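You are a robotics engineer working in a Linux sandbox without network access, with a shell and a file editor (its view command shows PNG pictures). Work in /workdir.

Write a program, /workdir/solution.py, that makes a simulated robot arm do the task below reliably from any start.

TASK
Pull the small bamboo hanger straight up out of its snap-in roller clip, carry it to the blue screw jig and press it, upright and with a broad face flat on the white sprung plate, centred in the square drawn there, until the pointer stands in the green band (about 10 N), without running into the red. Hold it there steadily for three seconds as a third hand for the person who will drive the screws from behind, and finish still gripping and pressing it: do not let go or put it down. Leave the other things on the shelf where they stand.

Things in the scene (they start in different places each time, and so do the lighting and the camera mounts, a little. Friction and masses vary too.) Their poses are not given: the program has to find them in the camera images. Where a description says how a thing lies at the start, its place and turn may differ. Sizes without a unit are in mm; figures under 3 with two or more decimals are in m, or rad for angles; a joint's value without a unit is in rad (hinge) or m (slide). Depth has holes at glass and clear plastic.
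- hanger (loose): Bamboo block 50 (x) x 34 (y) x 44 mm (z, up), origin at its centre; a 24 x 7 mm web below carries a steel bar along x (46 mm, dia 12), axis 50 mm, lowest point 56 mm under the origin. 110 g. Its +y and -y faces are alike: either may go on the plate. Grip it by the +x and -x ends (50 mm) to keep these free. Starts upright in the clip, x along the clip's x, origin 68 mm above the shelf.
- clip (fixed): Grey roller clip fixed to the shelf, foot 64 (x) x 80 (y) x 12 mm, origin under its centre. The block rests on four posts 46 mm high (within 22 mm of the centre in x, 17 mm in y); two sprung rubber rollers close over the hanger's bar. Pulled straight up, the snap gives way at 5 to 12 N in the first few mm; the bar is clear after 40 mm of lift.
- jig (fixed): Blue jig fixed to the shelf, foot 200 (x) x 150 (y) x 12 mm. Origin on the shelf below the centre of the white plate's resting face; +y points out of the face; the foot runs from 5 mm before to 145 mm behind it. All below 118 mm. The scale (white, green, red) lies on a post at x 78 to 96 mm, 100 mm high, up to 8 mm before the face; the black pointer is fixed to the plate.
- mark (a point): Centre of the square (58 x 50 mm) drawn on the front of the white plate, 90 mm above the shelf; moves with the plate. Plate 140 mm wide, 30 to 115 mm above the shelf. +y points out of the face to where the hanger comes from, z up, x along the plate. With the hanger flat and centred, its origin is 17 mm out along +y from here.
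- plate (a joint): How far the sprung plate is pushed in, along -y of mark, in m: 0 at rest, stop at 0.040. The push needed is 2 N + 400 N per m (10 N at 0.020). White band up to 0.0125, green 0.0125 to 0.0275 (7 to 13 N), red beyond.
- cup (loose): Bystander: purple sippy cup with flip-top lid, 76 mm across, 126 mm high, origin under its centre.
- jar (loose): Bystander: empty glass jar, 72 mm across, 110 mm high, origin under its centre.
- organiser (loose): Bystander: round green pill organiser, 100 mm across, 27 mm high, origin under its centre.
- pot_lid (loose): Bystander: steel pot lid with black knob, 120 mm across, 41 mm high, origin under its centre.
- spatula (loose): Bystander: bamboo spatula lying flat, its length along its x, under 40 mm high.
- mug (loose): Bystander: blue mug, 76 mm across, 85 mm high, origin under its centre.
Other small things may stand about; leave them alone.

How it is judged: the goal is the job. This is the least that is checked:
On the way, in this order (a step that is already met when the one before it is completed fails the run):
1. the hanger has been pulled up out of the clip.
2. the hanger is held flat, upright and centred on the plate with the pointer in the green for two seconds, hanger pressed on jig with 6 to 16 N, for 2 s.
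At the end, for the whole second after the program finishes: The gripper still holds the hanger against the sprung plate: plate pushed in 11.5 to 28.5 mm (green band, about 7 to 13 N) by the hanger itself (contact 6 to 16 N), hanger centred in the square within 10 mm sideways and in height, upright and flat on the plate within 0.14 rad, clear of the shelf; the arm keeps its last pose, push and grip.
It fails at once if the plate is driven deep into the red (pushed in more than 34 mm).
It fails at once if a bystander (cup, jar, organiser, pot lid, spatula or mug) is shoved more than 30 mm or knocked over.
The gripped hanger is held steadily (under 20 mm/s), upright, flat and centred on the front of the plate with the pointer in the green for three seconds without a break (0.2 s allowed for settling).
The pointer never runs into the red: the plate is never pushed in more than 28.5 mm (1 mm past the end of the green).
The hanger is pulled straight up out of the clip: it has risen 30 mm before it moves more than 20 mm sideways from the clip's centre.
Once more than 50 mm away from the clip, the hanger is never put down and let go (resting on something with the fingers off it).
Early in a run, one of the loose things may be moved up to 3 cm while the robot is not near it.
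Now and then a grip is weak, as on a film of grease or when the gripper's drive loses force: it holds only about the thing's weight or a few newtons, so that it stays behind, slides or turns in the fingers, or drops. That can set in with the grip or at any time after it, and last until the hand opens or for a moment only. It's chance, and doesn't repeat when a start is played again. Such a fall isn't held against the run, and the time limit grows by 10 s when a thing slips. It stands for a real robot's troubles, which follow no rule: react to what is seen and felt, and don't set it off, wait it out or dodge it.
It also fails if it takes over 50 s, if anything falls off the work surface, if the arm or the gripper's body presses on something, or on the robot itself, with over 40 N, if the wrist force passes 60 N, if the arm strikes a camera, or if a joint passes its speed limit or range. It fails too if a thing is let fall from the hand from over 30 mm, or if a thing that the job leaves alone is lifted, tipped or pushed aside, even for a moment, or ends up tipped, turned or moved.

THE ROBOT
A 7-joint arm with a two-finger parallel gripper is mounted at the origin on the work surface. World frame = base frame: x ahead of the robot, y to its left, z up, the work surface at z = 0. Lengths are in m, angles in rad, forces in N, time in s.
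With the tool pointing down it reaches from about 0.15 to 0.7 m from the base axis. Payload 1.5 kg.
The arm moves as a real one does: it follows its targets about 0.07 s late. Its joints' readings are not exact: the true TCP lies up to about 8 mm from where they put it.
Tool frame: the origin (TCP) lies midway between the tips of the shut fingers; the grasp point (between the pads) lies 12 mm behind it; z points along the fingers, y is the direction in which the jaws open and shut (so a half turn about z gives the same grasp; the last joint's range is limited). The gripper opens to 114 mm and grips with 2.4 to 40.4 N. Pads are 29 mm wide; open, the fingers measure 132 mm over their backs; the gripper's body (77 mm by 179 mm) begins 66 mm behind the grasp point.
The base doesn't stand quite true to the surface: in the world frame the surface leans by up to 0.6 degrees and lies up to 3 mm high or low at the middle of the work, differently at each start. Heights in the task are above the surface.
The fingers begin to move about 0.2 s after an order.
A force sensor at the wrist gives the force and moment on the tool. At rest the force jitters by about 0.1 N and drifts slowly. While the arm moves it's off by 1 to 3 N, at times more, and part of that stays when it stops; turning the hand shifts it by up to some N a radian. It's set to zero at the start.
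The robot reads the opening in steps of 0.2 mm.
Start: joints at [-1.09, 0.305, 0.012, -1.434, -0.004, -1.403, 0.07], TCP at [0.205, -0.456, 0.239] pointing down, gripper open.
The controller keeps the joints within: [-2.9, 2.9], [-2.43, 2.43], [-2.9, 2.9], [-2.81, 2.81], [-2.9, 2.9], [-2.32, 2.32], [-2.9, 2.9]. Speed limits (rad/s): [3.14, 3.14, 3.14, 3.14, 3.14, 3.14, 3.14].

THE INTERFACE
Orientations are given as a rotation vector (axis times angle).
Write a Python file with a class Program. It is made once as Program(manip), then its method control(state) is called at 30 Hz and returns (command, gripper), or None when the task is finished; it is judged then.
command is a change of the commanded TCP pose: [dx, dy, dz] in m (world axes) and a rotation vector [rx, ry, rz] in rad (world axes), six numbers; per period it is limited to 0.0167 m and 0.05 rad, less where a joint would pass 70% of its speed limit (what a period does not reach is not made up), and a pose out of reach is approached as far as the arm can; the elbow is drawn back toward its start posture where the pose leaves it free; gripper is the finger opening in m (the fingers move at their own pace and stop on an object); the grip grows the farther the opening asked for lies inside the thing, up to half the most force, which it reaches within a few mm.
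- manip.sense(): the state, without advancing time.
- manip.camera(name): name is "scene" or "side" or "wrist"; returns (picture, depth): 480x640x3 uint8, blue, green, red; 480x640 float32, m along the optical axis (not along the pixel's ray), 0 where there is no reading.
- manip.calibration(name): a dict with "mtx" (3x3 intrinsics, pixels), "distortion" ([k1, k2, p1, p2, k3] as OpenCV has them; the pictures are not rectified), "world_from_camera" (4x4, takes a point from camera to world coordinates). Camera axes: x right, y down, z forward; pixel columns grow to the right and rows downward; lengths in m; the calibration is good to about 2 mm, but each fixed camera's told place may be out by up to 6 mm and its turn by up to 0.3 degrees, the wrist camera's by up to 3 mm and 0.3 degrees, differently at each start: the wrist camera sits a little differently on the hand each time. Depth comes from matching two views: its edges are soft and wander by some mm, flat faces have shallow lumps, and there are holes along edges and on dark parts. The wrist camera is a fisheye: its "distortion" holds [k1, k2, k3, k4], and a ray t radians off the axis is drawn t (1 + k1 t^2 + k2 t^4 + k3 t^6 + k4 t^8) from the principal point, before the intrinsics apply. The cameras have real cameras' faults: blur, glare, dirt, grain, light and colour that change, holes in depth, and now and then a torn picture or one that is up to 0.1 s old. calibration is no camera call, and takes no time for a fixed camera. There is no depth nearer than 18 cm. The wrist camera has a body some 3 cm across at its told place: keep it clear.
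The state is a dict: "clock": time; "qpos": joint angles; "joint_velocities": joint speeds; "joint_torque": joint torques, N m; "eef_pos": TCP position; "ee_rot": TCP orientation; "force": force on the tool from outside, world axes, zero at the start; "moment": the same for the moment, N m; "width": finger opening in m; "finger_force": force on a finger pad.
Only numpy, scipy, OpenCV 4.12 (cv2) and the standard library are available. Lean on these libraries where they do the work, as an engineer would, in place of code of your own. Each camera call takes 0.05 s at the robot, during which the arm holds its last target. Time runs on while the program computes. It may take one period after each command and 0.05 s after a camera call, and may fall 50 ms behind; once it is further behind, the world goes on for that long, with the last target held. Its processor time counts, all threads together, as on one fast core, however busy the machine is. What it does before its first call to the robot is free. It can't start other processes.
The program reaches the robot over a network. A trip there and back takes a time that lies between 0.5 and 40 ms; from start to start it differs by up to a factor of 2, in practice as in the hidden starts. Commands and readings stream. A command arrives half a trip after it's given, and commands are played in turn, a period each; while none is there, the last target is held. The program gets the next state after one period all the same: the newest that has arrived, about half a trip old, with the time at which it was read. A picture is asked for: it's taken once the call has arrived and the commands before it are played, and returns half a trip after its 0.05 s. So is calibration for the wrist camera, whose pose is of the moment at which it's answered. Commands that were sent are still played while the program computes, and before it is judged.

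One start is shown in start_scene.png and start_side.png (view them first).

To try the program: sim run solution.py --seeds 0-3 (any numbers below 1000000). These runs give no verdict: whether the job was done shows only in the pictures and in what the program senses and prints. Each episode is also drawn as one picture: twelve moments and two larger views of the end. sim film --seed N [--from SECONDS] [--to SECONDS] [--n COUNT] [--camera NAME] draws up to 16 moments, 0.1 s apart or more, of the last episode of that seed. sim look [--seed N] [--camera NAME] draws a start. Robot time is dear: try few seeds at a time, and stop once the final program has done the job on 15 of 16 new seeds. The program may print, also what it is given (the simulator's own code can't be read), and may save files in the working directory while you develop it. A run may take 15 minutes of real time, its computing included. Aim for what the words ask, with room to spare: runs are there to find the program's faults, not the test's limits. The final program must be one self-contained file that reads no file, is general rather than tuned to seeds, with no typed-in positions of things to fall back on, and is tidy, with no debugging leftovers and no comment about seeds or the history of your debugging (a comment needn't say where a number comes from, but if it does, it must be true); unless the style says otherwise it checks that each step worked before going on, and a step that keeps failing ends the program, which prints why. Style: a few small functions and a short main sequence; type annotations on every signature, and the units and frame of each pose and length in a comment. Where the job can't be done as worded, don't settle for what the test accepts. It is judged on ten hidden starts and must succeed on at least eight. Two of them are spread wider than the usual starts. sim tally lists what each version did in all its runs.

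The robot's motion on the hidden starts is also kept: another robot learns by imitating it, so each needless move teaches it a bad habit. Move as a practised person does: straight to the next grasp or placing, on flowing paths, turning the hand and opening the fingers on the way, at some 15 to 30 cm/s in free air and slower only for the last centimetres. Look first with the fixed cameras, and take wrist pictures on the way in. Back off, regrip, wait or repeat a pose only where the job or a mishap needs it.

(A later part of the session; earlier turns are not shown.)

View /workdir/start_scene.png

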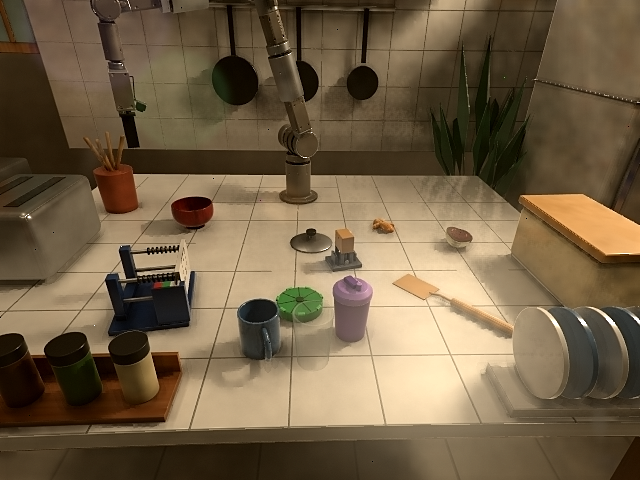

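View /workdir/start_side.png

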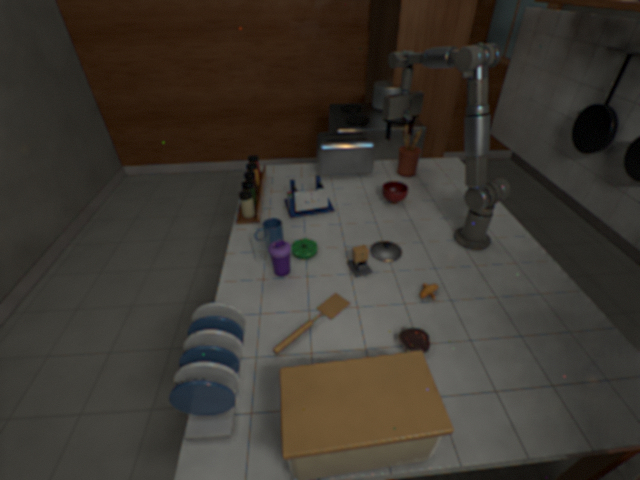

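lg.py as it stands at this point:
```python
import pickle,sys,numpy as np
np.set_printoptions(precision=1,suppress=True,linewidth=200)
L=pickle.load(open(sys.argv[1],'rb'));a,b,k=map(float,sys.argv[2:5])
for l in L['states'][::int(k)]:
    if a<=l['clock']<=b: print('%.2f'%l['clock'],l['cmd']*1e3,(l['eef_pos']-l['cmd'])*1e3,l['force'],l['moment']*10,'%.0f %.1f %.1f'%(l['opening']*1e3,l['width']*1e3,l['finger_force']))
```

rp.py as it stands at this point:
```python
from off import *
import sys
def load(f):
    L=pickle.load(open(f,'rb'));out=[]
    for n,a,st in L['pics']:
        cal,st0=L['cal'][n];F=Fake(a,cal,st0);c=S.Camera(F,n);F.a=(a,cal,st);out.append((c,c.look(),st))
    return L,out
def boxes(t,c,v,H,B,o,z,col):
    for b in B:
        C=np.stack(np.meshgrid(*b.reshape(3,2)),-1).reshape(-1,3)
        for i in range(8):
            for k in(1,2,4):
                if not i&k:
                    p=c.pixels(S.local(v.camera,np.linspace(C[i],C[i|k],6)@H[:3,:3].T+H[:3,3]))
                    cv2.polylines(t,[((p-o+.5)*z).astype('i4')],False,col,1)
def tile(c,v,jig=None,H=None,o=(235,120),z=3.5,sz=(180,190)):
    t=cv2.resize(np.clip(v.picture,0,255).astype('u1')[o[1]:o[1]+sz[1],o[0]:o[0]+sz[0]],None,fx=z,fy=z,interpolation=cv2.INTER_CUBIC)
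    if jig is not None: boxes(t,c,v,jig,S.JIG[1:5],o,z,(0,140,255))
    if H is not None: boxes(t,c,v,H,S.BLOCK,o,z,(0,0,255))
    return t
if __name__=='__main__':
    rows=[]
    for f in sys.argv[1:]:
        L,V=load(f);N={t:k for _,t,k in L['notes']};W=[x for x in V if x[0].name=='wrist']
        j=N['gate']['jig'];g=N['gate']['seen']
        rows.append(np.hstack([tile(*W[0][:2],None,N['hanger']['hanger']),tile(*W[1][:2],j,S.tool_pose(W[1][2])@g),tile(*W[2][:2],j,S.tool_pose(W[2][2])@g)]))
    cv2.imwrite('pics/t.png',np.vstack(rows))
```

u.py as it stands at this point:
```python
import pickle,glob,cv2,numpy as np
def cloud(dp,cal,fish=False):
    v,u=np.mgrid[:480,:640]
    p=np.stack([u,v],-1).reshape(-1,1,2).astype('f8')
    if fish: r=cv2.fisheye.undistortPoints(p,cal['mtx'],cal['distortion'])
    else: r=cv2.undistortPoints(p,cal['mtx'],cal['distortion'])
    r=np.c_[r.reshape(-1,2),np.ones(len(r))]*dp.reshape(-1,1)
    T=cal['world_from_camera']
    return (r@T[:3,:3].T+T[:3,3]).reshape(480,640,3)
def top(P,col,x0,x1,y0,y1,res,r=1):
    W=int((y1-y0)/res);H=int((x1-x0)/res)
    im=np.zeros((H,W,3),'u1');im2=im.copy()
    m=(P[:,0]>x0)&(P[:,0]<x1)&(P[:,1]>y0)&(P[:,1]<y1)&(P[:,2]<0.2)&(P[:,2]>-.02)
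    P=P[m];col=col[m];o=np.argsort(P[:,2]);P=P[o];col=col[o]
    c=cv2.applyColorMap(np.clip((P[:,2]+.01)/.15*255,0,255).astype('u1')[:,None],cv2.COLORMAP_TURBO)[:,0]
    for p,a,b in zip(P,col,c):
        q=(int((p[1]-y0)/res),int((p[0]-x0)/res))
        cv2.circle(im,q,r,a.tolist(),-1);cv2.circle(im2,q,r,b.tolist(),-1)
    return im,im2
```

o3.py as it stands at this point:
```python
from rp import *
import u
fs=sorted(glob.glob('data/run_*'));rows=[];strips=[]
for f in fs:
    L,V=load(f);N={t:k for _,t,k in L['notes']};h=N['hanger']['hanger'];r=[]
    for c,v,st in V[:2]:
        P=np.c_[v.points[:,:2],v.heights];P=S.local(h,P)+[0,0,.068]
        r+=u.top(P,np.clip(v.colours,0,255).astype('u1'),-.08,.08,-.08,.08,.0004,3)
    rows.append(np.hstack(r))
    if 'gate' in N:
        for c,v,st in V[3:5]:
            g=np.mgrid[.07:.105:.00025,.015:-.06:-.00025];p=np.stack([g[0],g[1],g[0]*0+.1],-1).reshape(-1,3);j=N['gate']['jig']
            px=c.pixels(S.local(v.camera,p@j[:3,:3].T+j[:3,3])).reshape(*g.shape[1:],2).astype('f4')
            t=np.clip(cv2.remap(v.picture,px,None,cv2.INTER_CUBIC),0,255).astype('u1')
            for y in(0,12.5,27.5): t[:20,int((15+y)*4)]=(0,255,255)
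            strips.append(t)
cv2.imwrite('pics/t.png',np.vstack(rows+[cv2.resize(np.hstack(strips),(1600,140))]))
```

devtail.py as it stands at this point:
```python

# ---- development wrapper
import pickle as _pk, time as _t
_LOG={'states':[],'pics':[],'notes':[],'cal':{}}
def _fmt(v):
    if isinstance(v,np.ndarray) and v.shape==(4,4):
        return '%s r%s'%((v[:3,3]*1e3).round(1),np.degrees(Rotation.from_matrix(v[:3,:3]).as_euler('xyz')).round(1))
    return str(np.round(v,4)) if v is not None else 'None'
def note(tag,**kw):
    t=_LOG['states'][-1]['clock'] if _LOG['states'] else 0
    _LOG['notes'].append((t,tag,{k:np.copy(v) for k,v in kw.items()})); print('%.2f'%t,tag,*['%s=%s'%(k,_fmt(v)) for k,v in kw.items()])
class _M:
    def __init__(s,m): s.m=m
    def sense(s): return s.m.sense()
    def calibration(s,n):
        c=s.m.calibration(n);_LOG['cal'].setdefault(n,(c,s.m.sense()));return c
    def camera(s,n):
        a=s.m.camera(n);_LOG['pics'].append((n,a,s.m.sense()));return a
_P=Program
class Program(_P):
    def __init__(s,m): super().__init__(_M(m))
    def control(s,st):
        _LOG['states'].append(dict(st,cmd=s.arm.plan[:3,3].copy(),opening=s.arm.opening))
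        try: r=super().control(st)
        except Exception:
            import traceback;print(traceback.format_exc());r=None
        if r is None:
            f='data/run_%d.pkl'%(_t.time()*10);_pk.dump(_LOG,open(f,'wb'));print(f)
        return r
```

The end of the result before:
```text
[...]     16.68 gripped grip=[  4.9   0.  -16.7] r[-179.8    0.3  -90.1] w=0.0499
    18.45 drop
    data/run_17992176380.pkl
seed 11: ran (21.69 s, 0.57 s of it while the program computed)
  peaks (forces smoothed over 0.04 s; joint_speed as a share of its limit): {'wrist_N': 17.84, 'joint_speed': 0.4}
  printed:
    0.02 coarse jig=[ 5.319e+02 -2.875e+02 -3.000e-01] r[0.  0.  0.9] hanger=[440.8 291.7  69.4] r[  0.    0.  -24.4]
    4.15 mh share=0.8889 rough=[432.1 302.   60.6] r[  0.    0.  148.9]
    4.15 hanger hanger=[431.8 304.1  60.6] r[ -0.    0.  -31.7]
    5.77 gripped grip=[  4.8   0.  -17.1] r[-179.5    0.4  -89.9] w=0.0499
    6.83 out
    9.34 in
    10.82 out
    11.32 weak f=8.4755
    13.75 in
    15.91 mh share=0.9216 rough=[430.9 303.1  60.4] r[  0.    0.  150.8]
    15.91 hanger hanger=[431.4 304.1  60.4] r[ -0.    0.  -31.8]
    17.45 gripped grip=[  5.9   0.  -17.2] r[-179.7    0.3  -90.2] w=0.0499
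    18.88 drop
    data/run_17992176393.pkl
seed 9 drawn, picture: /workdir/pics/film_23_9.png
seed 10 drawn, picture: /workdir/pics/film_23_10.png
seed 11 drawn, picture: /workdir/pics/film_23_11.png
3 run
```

```bash
cd /workdir; sed -i "s/f='data\/run_%d.pkl'%(_t.time()\*10)/f='data\/run_%d.pkl'%(_t.time()*1e4)/" devtail.py; python3 lg.py data/run_17992176380.pkl 6.6 14 2 | cut -c1-110; python3 - <<'E'
import cv2,numpy as np
cv2.imwrite('pics/t.png',np.vstack([cv2.imread(f'pics/film_23_{s}.png')[675:] for s in(9,10,11)]))
E
```

View /workdir/pics/t.png

```text
6.60 [462.7 157.9  94.8] [ 1.4 -1.3  5.5] [-0.  -0.  -0.7] [ 0.1  0.2 -0.1] 30 49.9 20.1
6.67 [462.7 157.9  92.9] [ 2. -1.  6.] [ 0.1 -0.3 -1. ] [0.1 0.1 0. ] 30 49.9 20.1
6.73 [462.7 157.9  91. ] [ 2.6 -0.7  6.1] [ 0.2 -0.  -0.8] [ 0.1 -0.1 -0. ] 30 49.9 20.1
6.80 [462.7 157.9  89. ] [ 2.1 -0.9  5.5] [ 0.3  0.  -0.9] [ 0.1 -0.   0. ] 30 49.9 20.1
6.87 [462.7 157.9  87.1] [ 1.4 -1.2  4.8] [-0.2 -0.  -0.8] [ 0.   0.2 -0. ] 30 49.9 20.1
6.93 [462.7 157.9  85.1] [ 1.1 -1.4  4.3] [ 0.1 -0.2 -0.7] [ 0.1  0.  -0. ] 30 49.9 20.1
7.00 [462.7 157.9  83.1] [ 0.7 -1.5  3.9] [ 0.1  0.2 -1. ] [ 0.   0.1 -0. ] 30 49.9 20.1
7.07 [462.7 157.9  81.2] [ 0.6 -1.6  3.7] [ 0.3  0.  -1.1] [ 0.1  0.1 -0.1] 30 49.9 20.1
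7.13 [462.7 157.9  79.2] [ 0.4 -1.6  3.5] [ 0.2 -0.  -1. ] [ 0.1  0.  -0. ] 30 49.9 20.1
7.20 [462.7 157.9  77.2] [ 0.3 -1.7  3.4] [ 0.1 -0.1 -1.2] [ 0.1  0.1 -0. ] 30 49.9 20.1
7.27 [462.7 157.9  75.3] [ 0.3 -1.7  3.4] [ 0.1 -0.4 -0.9] [0.1 0.1 0. ] 30 49.9 20.1
7.33 [462.7 157.9  73.3] [ 0.2 -1.7  3.3] [ 0.1  0.  -0.6] [ 0.1  0.  -0. ] 30 49.9 20.1
7.40 [462.7 157.9  71.3] [ 0.2 -1.7  3.3] [ 0.   0.3 -0.6] [0.1 0.1 0. ] 30 49.9 20.1
7.47 [462.7 157.9  69.4] [ 0.2 -1.7  3.3] [ 0.1  0.4 -0.9] [ 0.1  0.  -0. ] 30 49.9 20.1
7.53 [462.7 157.9  67.4] [ 0.2 -1.7  3.3] [-0.1  0.1 -0.4] [ 0.2 -0.  -0. ] 30 49.9 20.1
7.60 [462.7 157.9  65.4] [ 0.2 -1.7  3.3] [-0.  -0.  -0.7] [ 0.1 -0.   0.1] 30 49.9 20.1
7.67 [462.7 157.9  63.5] [ 0.1 -1.7  3.3] [ 0.2 -0.1 -0.8] [ 0.2  0.1 -0. ] 30 49.9 20.1
7.73 [462.7 157.9  61.5] [ 0.1 -1.7  3.3] [ 0.1 -0.  -0.5] [ 0.1  0.1 -0.1] 30 49.9 20.1
7.80 [462.7 157.9  59.6] [ 0.1 -1.7  3.3] [ 0.1  0.  -0.3] [ 0.5 -0.1 -0. ] 30 49.9 20.1
7.87 [462.7 157.9  57.6] [ 0.4 -1.5  4.1] [-0.6  0.2  3.6] [0.7 1.9 0. ] 30 49.9 20.2
7.93 [462.7 157.9  55.6] [ 0.8 -1.5  4.3] [-0.3 -0.2  2.8] [-0.   1.1  0. ] 30 49.9 20.1
8.00 [462.7 157.9  53.7] [ 0.9 -1.7  4. ] [-0.1 -0.4  1.7] [-0.1  0.2 -0.1] 30 49.9 20.1
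8.07 [462.7 157.9  51.7] [ 0.7 -1.8  3.6] [ 0.3 -0.3  0.6] [-0.1 -0.3  0. ] 30 49.9 20.1
8.13 [462.7 157.9  49.8] [ 0.6 -1.7  3.1] [ 0.   0.3 -0.2] [-0.1 -0.3 -0.1] 30 49.9 20.1
8.20 [462.7 157.9  48.1] [ 0.4 -1.6  2.5] [ 0.   0.4 -0.7] [ 0.1 -0.1 -0.1] 30 49.9 20.1
8.27 [462.7 157.9  46.7] [ 0.4 -1.7  3.7] [-0.3  0.6 10.1] [ 1.2  3.4 -0.1] 30 49.9 20.2
8.33 [462.7 157.9  45.6] [ 0.4 -1.7  4.7] [-1.7  0.3 14.7] [ 1.   6.9 -0.1] 30 49.9 20.2
8.40 [462.7 157.9  44.7] [ 0.4 -1.7  5.5] [-2.5  0.  18. ] [ 0.8  9.4 -0. ] 30 49.9 20.2
8.47 [462.7 157.9  44.2] [ 0.4 -1.7  6.1] [-3.2 -0.1 20.5] [ 0.7 11.4 -0.1] 30 49.9 20.2
8.53 [462.7 157.9  43.9] [ 0.4 -1.6  6.3] [-3.8 -0.2 22. ] [ 0.7 12.6 -0.1] 30 49.9 20.3
8.60 [462.7 157.9  43.8] [ 0.4 -1.6  6.4] [-3.8 -0.1 22.6] [ 0.6 13.   0. ] 30 49.9 20.3
8.67 [462.7 157.9  43.8] [ 0.4 -1.6  6.4] [-3.7 -0.1 22.6] [ 0.7 13.  -0. ] 30 49.9 20.3
8.73 [462.7 157.9  43.8] [ 0.4 -1.6  6.4] [-3.6 -0.  22.7] [ 0.8 12.8 -0.1] 30 49.9 20.3
8.80 [462.7 157.9  43.8] [ 0.4 -1.6  6.4] [-3.6 -0.1 22.8] [ 0.8 12.6 -0.1] 30 49.9 20.3
8.87 [462.7 157.9  43.8] [ 0.4 -1.6  6.4] [-3.4  0.1 23. ] [ 1.  12.4 -0. ] 30 49.9 20.3
9.01 [462.7 157.9  43.9] [ 0.4 -1.6  6.4] [-3.2  0.2 23.3] [ 1.1 12.1 -0. ] 30 49.9 20.3
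9.07 [462.7 157.9  44.4] [ 0.4 -1.6  5.9] [-3.1  0.2 22.7] [ 1.1 11.9 -0.1] 30 49.9 20.3
9.14 [462.7 157.9  45.8] [ 0.4 -1.6  4.5] [-3.   0.1 21.5] [ 0.7 11.6 -0. ] 30 49.9 20.3
9.21 [462.7 157.9  48.1] [ 0.4 -1.6  2.2] [-2.4  0.  17.6] [ 0.8  9.1 -0.1] 30 49.9 20.2
9.28 [462.7 157.9  51.4] [ 0.4 -1.6 -1.1] [-0.5  0.2 10.8] [ 0.8  3.9 -0.1] 30 49.9 20.2
9.34 [462.7 157.9  55.7] [ 0.4 -1.6 -5.2] [0.6 0.  2.6] [ 0.   0.1 -0.1] 30 49.9 20.2
9.41 [462.7 157.9  60.9] [-0.6 -1.4 -9.5] [ 1.5  1.1 -4. ] [ 3.1 -3.8 -0.1] 30 49.9 20.1
9.47 [462.7 157.9  66.9] [ -2.6  -1.7 -11.7] [ 0.6  0.1 -4.6] [ 2.3 -1.9 -0.1] 30 49.9 20.1
9.54 [462.7 157.9  73.5] [ -2.3  -1.  -11.5] [ 0.2  2.3 -1.7] [ 4.1 -1.3 -0.1] 30 49.9 20.1
9.61 [462.7 157.9  79.9] [-1.9 -2.2 -9.8] [-0.2  0.7 -1.2] [ 0.3  0.2 -0. ] 30 49.9 20.1
9.68 [462.7 157.9  85.5] [-0.9 -2.9 -8. ] [ 0.3  0.1 -1.2] [-0.  -0.2 -0.1] 30 49.9 20.1
9.74 [462.7 157.9  90.2] [-0.2 -2.8 -6. ] [ 0.3 -0.2 -0.6] [ 0.  -0.2  0. ] 30 49.9 20.1
9.81 [462.7 157.9  94. ] [-0.1 -2.5 -4.3] [-0.4 -0.2 -0.7] [-0. -0. -0.] 30 49.9 20.1
9.88 [462.7 157.9  96.8] [-0.3 -2.2 -2.8] [-0.2  0.1 -0.7] [ 0.1 -0.   0.1] 30 49.9 20.1
9.94 [462.7 157.9  98.7] [-0.4 -2.2 -1.5] [-0.2 -0.1 -0.9] [ 0.1 -0.1 -0. ] 30 49.9 20.1
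10.01 [462.7 157.9  99.6] [-0.7 -2.3 -0.3] [-0.3  0.2 -1. ] [ 0. -0.  0.] 30 49.9 20.1
10.07 [462.7 157.9  99.8] [-1.  -2.4  0.6] [-0.1 -0.  -1. ] [ 0.1 -0.1 -0. ] 30 49.9 20.1
10.14 [462.7 157.9  99.8] [-1.  -2.3  0.9] [-0.  0. -1.] [ 0.  -0.1  0. ] 50 49.9 20.1
10.21 [462.7 157.9  99.8] [-1.  -2.2  1. ] [ 0.   0.1 -1.1] [-0. -0. -0.] 50 49.9 20.1
10.28 [462.7 157.9  99.8] [-0.9 -2.2  1. ] [-0.1  0.  -1. ] [ 0.1  0.  -0. ] 50 49.9 20.1
10.34 [462.7 157.9  99.8] [-0.5 -2.   1.1] [ 0.   0.2 -1.1] [ 0. -0.  0.] 50 49.9 20.1
10.41 [462.7 157.9  99.8] [-0.4 -2.   1.2] [ 0.2  0.1 -1.2] [-0. -0. -0.] 50 49.9 20.1
10.47 [462.7 157.9  99.8] [-0.2 -1.9  1.3] [-0.   0.1 -1.2] [-0.  -0.1 -0. ] 50 50.1 14.3
10.54 [462.7 157.9  99.8] [-0.1 -1.9  1.3] [ 0.   0.  -1.2] [-0.1 -0.  -0. ] 50 50.1 11.3
10.61 [462.7 157.9  99.8] [-0.  -1.8  1.4] [-0.   0.1 -1.1] [ 0. -0.  0.] 50 50.1 11.3
10.68 [462.7 157.9  99.7] [ 0.1 -1.8  1.6] [-0.1  0.  -1.2] [-0.1 -0.   0. ] 50 50.1 11.3
10.74 [462.7 157.9  99.2] [ 0.1 -1.8  2. ] [ 0.   0.1 -1.1] [0. 0. 0.] 50 50.1 11.3
10.81 [462.7 157.9  98.5] [ 0.4 -1.6  2.7] [ 0.1 -0.  -0.8] [ 0.   0.1 -0. ] 50 50.1 11.3
10.88 [462.7 157.9  97.6] [ 0.9 -1.5  3.7] [-0.3 -0.  -1.1] [0.  0.1 0. ] 50 50.1 11.3
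10.94 [462.7 157.9  96.3] [ 1.5 -1.2  4.9] [-0.1  0.1 -0.7] [0.1 0.1 0. ] 50 50.1 11.3
11.01 [462.7 157.9  94.8] [ 2.2 -0.9  5.7] [-0.   0.1 -1. ] [0.  0.1 0.1] 50 50.1 11.3
11.07 [462.7 157.9  92.9] [ 2.7 -0.7  6. ] [-0.1  0.  -0.8] [ 0.2 -0.2  0. ] 50 50.1 11.3
11.14 [462.7 157.9  91. ] [ 2.1 -0.9  5.6] [ 0.6  0.1 -0.5] [ 0.1  0.1 -0.1] 50 50.1 11.3
11.21 [462.7 157.9  89. ] [ 1.4 -1.2  4.9] [ 0.2  0.2 -1.2] [ 0.1  0.1 -0.1] 50 50.1 11.3
11.28 [462.7 157.9  87.1] [ 1.  -1.4  4.4] [-0.  -0.  -0.8] [ 0.1  0.1 -0. ] 50 50.1 11.3
11.34 [462.7 157.9  85.1] [ 0.7 -1.5  4. ] [ 0.1 -0.  -0.5] [ 0.1  0.1 -0.1] 50 50.1 11.3
11.41 [462.7 157.9  83.1] [ 0.6 -1.6  3.7] [ 0.   0.1 -0.8] [ 0.1  0.1 -0. ] 50 50.1 11.3
11.47 [462.7 157.9  81.2] [ 0.4 -1.6  3.5] [ 0.1  0.1 -1. ] [ 0.1  0.1 -0. ] 50 50.1 11.3
11.54 [462.7 157.9  79.2] [ 0.3 -1.7  3.4] [ 0.2  0.4 -0.9] [ 0.   0.  -0.1] 50 50.1 11.3
11.61 [462.7 157.9  77.2] [ 0.3 -1.7  3.4] [ 0.4 -0.  -0.7] [ 0.1  0.1 -0.1] 50 50.1 11.3
11.68 [462.7 157.9  75.3] [ 0.2 -1.7  3.3] [-0.1  0.1 -0.8] [ 0.1  0.1 -0.1] 50 50.1 11.3
11.74 [462.7 157.9  73.3] [ 0.2 -1.7  3.3] [ 0.2  0.1 -0.9] [0.1 0.1 0. ] 50 50.1 11.3
11.81 [462.7 157.9  71.3] [ 0.2 -1.7  3.3] [ 0.  0. -1.] [ 0.1  0.1 -0. ] 50 50.1 11.3
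11.88 [462.7 157.9  69.4] [ 0.2 -1.7  3.3] [ 0.  -0.1 -0.6] [ 0.1  0.1 -0.1] 50 50.1 11.3
11.94 [462.7 157.9  67.4] [ 0.2 -1.7  3.3] [ 0.2 -0.1 -1. ] [ 0.1  0.1 -0. ] 50 50.1 11.3
12.01 [462.7 157.9  65.4] [ 0.2 -1.7  3.3] [ 0.4  0.2 -1. ] [ 0.1  0.  -0.1] 50 50.1 11.3
12.07 [462.7 157.9  63.5] [ 0.1 -1.7  3.3] [ 0.3  0.4 -1. ] [ 0.1  0.2 -0.1] 50 50.1 11.3
12.14 [462.7 157.9  61.5] [ 0.1 -1.7  3.3] [ 0.4 -0.1 -0.9] [ 0.1  0.  -0. ] 50 50.1 11.3
12.21 [462.7 157.9  59.6] [ 0.2 -1.7  3.3] [ 0.2 -0.5 -0.2] [ 0.6  0.  -0.1] 50 50.1 11.3
12.28 [462.7 157.9  57.6] [ 0.5 -1.4  4.1] [-0.4 -0.   3.6] [ 0.8  1.8 -0. ] 50 50.1 11.4
12.34 [462.7 157.9  55.6] [ 0.8 -1.5  4.3] [ 0.2 -0.   2.6] [ 0.2  1.1 -0.1] 50 50.1 11.3
12.41 [462.7 157.9  53.7] [ 0.9 -1.7  4. ] [ 0.1 -0.2  2.1] [-0.   0.2 -0.1] 50 50.1 11.3
12.47 [462.7 157.9  51.7] [ 0.8 -1.8  3.6] [0.  0.1 0.8] [-0.  -0.2 -0.1] 50 50.1 11.3
12.54 [462.7 157.9  49.8] [ 0.6 -1.7  3.1] [-0.  -0.2 -0.4] [-0.  -0.2 -0.1] 50 50.1 11.3
12.61 [462.7 157.9  48.1] [ 0.5 -1.6  2.5] [ 0.2  0.2 -1.1] [ 0.2 -0.1 -0.1] 50 50.1 11.3
12.68 [462.7 157.9  46.7] [ 0.4 -1.6  3.6] [ 0.1  0.5 10.4] [ 1.6  3.1 -0.1] 50 50.1 12.0
12.74 [462.7 157.9  45.6] [ 0.5 -1.6  4.7] [-1.6  0.2 13.8] [ 1.   6.7 -0.1] 50 50.1 11.9
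12.81 [462.7 157.9  44.7] [ 0.5 -1.6  5.5] [-2.7  0.  16.9] [ 0.7  9.4 -0.2] 50 50.1 12.0
12.88 [462.7 157.9  44.2] [ 0.5 -1.6  6. ] [-3.6 -0.2 19.2] [ 0.5 11.3 -0.1] 50 50.1 12.0
12.94 [462.7 157.9  43.9] [ 0.6 -1.6  6.3] [-3.8 -0.3 20.2] [ 0.1 11.6 -0.3] 50 50.1 12.4
13.01 [462.7 157.9  43.8] [ 1.1 -1.6  6.3] [-3.6 -0.1 20.3] [ 0.4 11.3 -0.1] 50 50.1 12.8
13.07 [462.7 157.9  43.8] [ 1.1 -1.6  6.3] [-3.6 -0.2 20.1] [ 0.3 11.4 -0.2] 50 50.1 12.7
13.14 [462.7 157.9  43.8] [ 1.1 -1.6  6.3] [-3.6 -0.2 20.1] [ 0.2 11.3 -0.1] 50 50.1 12.7
13.21 [462.7 157.9  43.8] [ 1.1 -1.6  6.3] [-3.6 -0.2 19.9] [ 0.3 11.3 -0.1] 50 50.1 12.7
13.28 [462.7 157.9  43.8] [ 1.1 -1.6  6.3] [-3.6 -0.3 19.8] [ 0.3 11.2 -0.2] 50 50.1 12.7
13.41 [462.7 157.9  43.8] [ 1.1 -1.6  6.3] [-3.4 -0.3 19.6] [ 0.3 11.1 -0.2] 78 50.1 12.7
13.47 [462.7 157.9  43.8] [ 1.1 -1.6  6.3] [-3.4 -0.2 19.4] [ 0.3 11.  -0.2] 78 50.1 12.7
13.54 [462.7 157.9  43.8] [ 1.1 -1.6  6.3] [-3.3 -0.3 19.4] [ 0.3 11.  -0.1] 78 50.1 12.7
13.61 [462.7 157.9  43.8] [ 1.8 -1.3  5.8] [-1.9 -1.   3.7] [-0.5  2.9 -0. ] 78 50.6 0.4
13.68 [462.7 157.9  43.8] [ 3.1 -0.9  2.6] [0.6 0.1 0.6] [ 0.1 -0.5 -0.3] 78 55.4 0.0
13.74 [462.7 157.9  43.8] [-0.4 -2.1  1.1] [-0.6 -0.2 -0.2] [-0.2  0.8 -0.1] 78 62.4 0.0
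13.81 [462.7 157.9  43.8] [-0.6 -2.   0.4] [ 0.2  0.1 -0.1] [ 0.4  0.1 -0.1] 78 69.6 0.0
13.88 [462.7 157.9  43.8] [-0.4 -2.   0.2] [ 0.4 -0.1 -0. ] [-0.  -0.  -0.1] 78 75.6 0.0
13.94 [462.7 157.9  43.8] [-1.  -2.   0.2] [0.2 0.  0. ] [ 0.1  0.1 -0. ] 78 77.5 0.0
```

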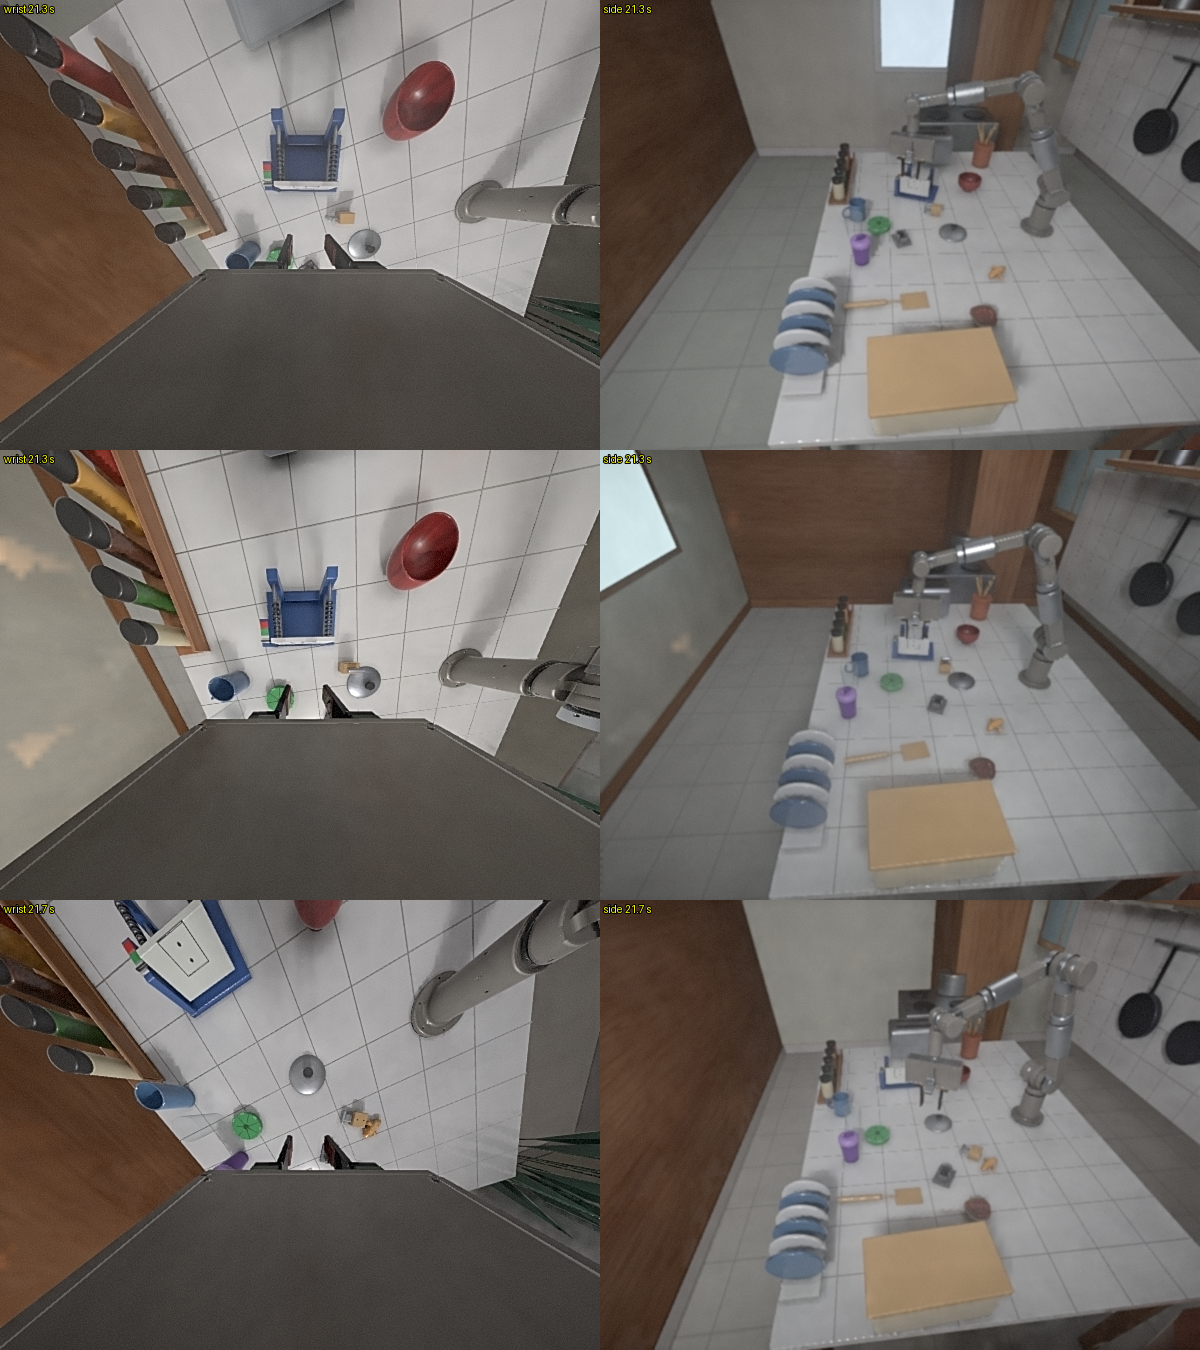

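```bash
cd /workdir; cat > o5.py <<'E'
from rp import *
import u
rows=[]
for f,c0 in(('data/run_17992176380.pkl',None),('data/run_17992176393.pkl',None)):
    L,V=load(f);c,v,st=V[-3]
    m=S.is_bamboo(v.colours)&(v.heights>.02)&(v.heights<.06)&(np.hypot(v.points[:,0]-.45,v.points[:,1])<.3)
    p=np.median(v.points[m],0);print(p,np.percentile(v.heights[m],[50,90,99]))
    px=(c.pixels(S.local(v.camera,p[None]))[0]-40).astype(int)
    r=[tile(c,v,o=px,z=6,sz=(80,80))]
    r+=u.top(np.c_[v.points[:,:2]-p[:2],v.heights*2],np.clip(v.colours,0,255).astype('u1'),-.096,.096,-.096,.096,.0004,3)
    c,v,st=V[-2];px=(c.pixels(S.local(v.camera,p[None]))[0]-40).astype(int);r.append(tile(c,v,o=px,z=6,sz=(80,80)))
    rows.append(np.hstack([x[:479,:479] for x in r]))
cv2.imwrite('pics/t.png',np.vstack(rows))
E
python3 o5.py
```

View /workdir/pics/t.png

```text
[ 0.408  -0.0717  0.042 ] [0.0427 0.0452 0.052 ]
Traceback (most recent call last):
  File "/workdir/o5.py", line 5, in <module>
    L,V=load(f);c,v,st=V[-3]
        ~~~~^^^
  File "/workdir/rp.py", line 4, in load
    L=pickle.load(open(f,'rb'));out=[]
_pickle.UnpicklingError: invalid load key, '\x08'.
```

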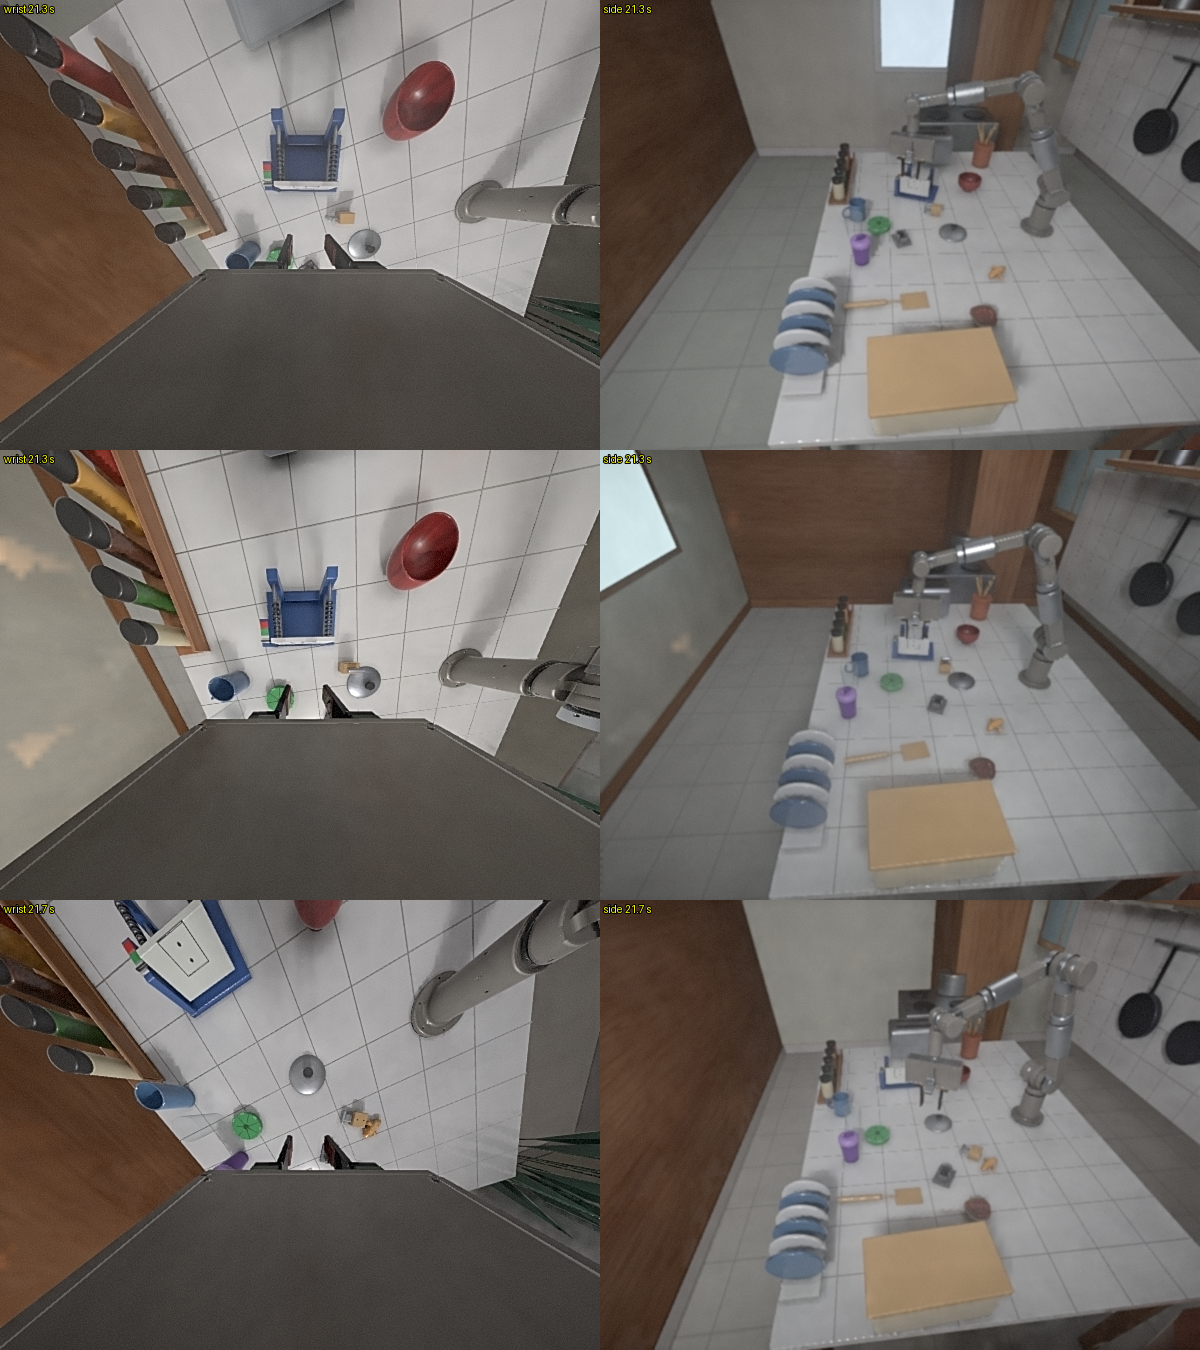

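```bash
cd /workdir; rm data/run_17992176393.pkl; sed -i "s/,('data\/run_17992176393.pkl',None)/,/" o5.py; cat >> o5.py <<'E'
r=[cv2.resize(cv2.imread(f'pics/film_23_{s}.png')[675+y-30:675+y+30,x-30:x+30],(479,479),interpolation=cv2.INTER_CUBIC) for s,x,y in((9,342,216),(10,352,218),(11,358,220),(11,358,220))]
cv2.imwrite('pics/t.png',np.vstack(rows+[np.hstack(r)]))
E
python3 o5.py
```

View /workdir/pics/t.png

```text
[ 0.408  -0.0717  0.042 ] [0.0427 0.0452 0.052 ]
```

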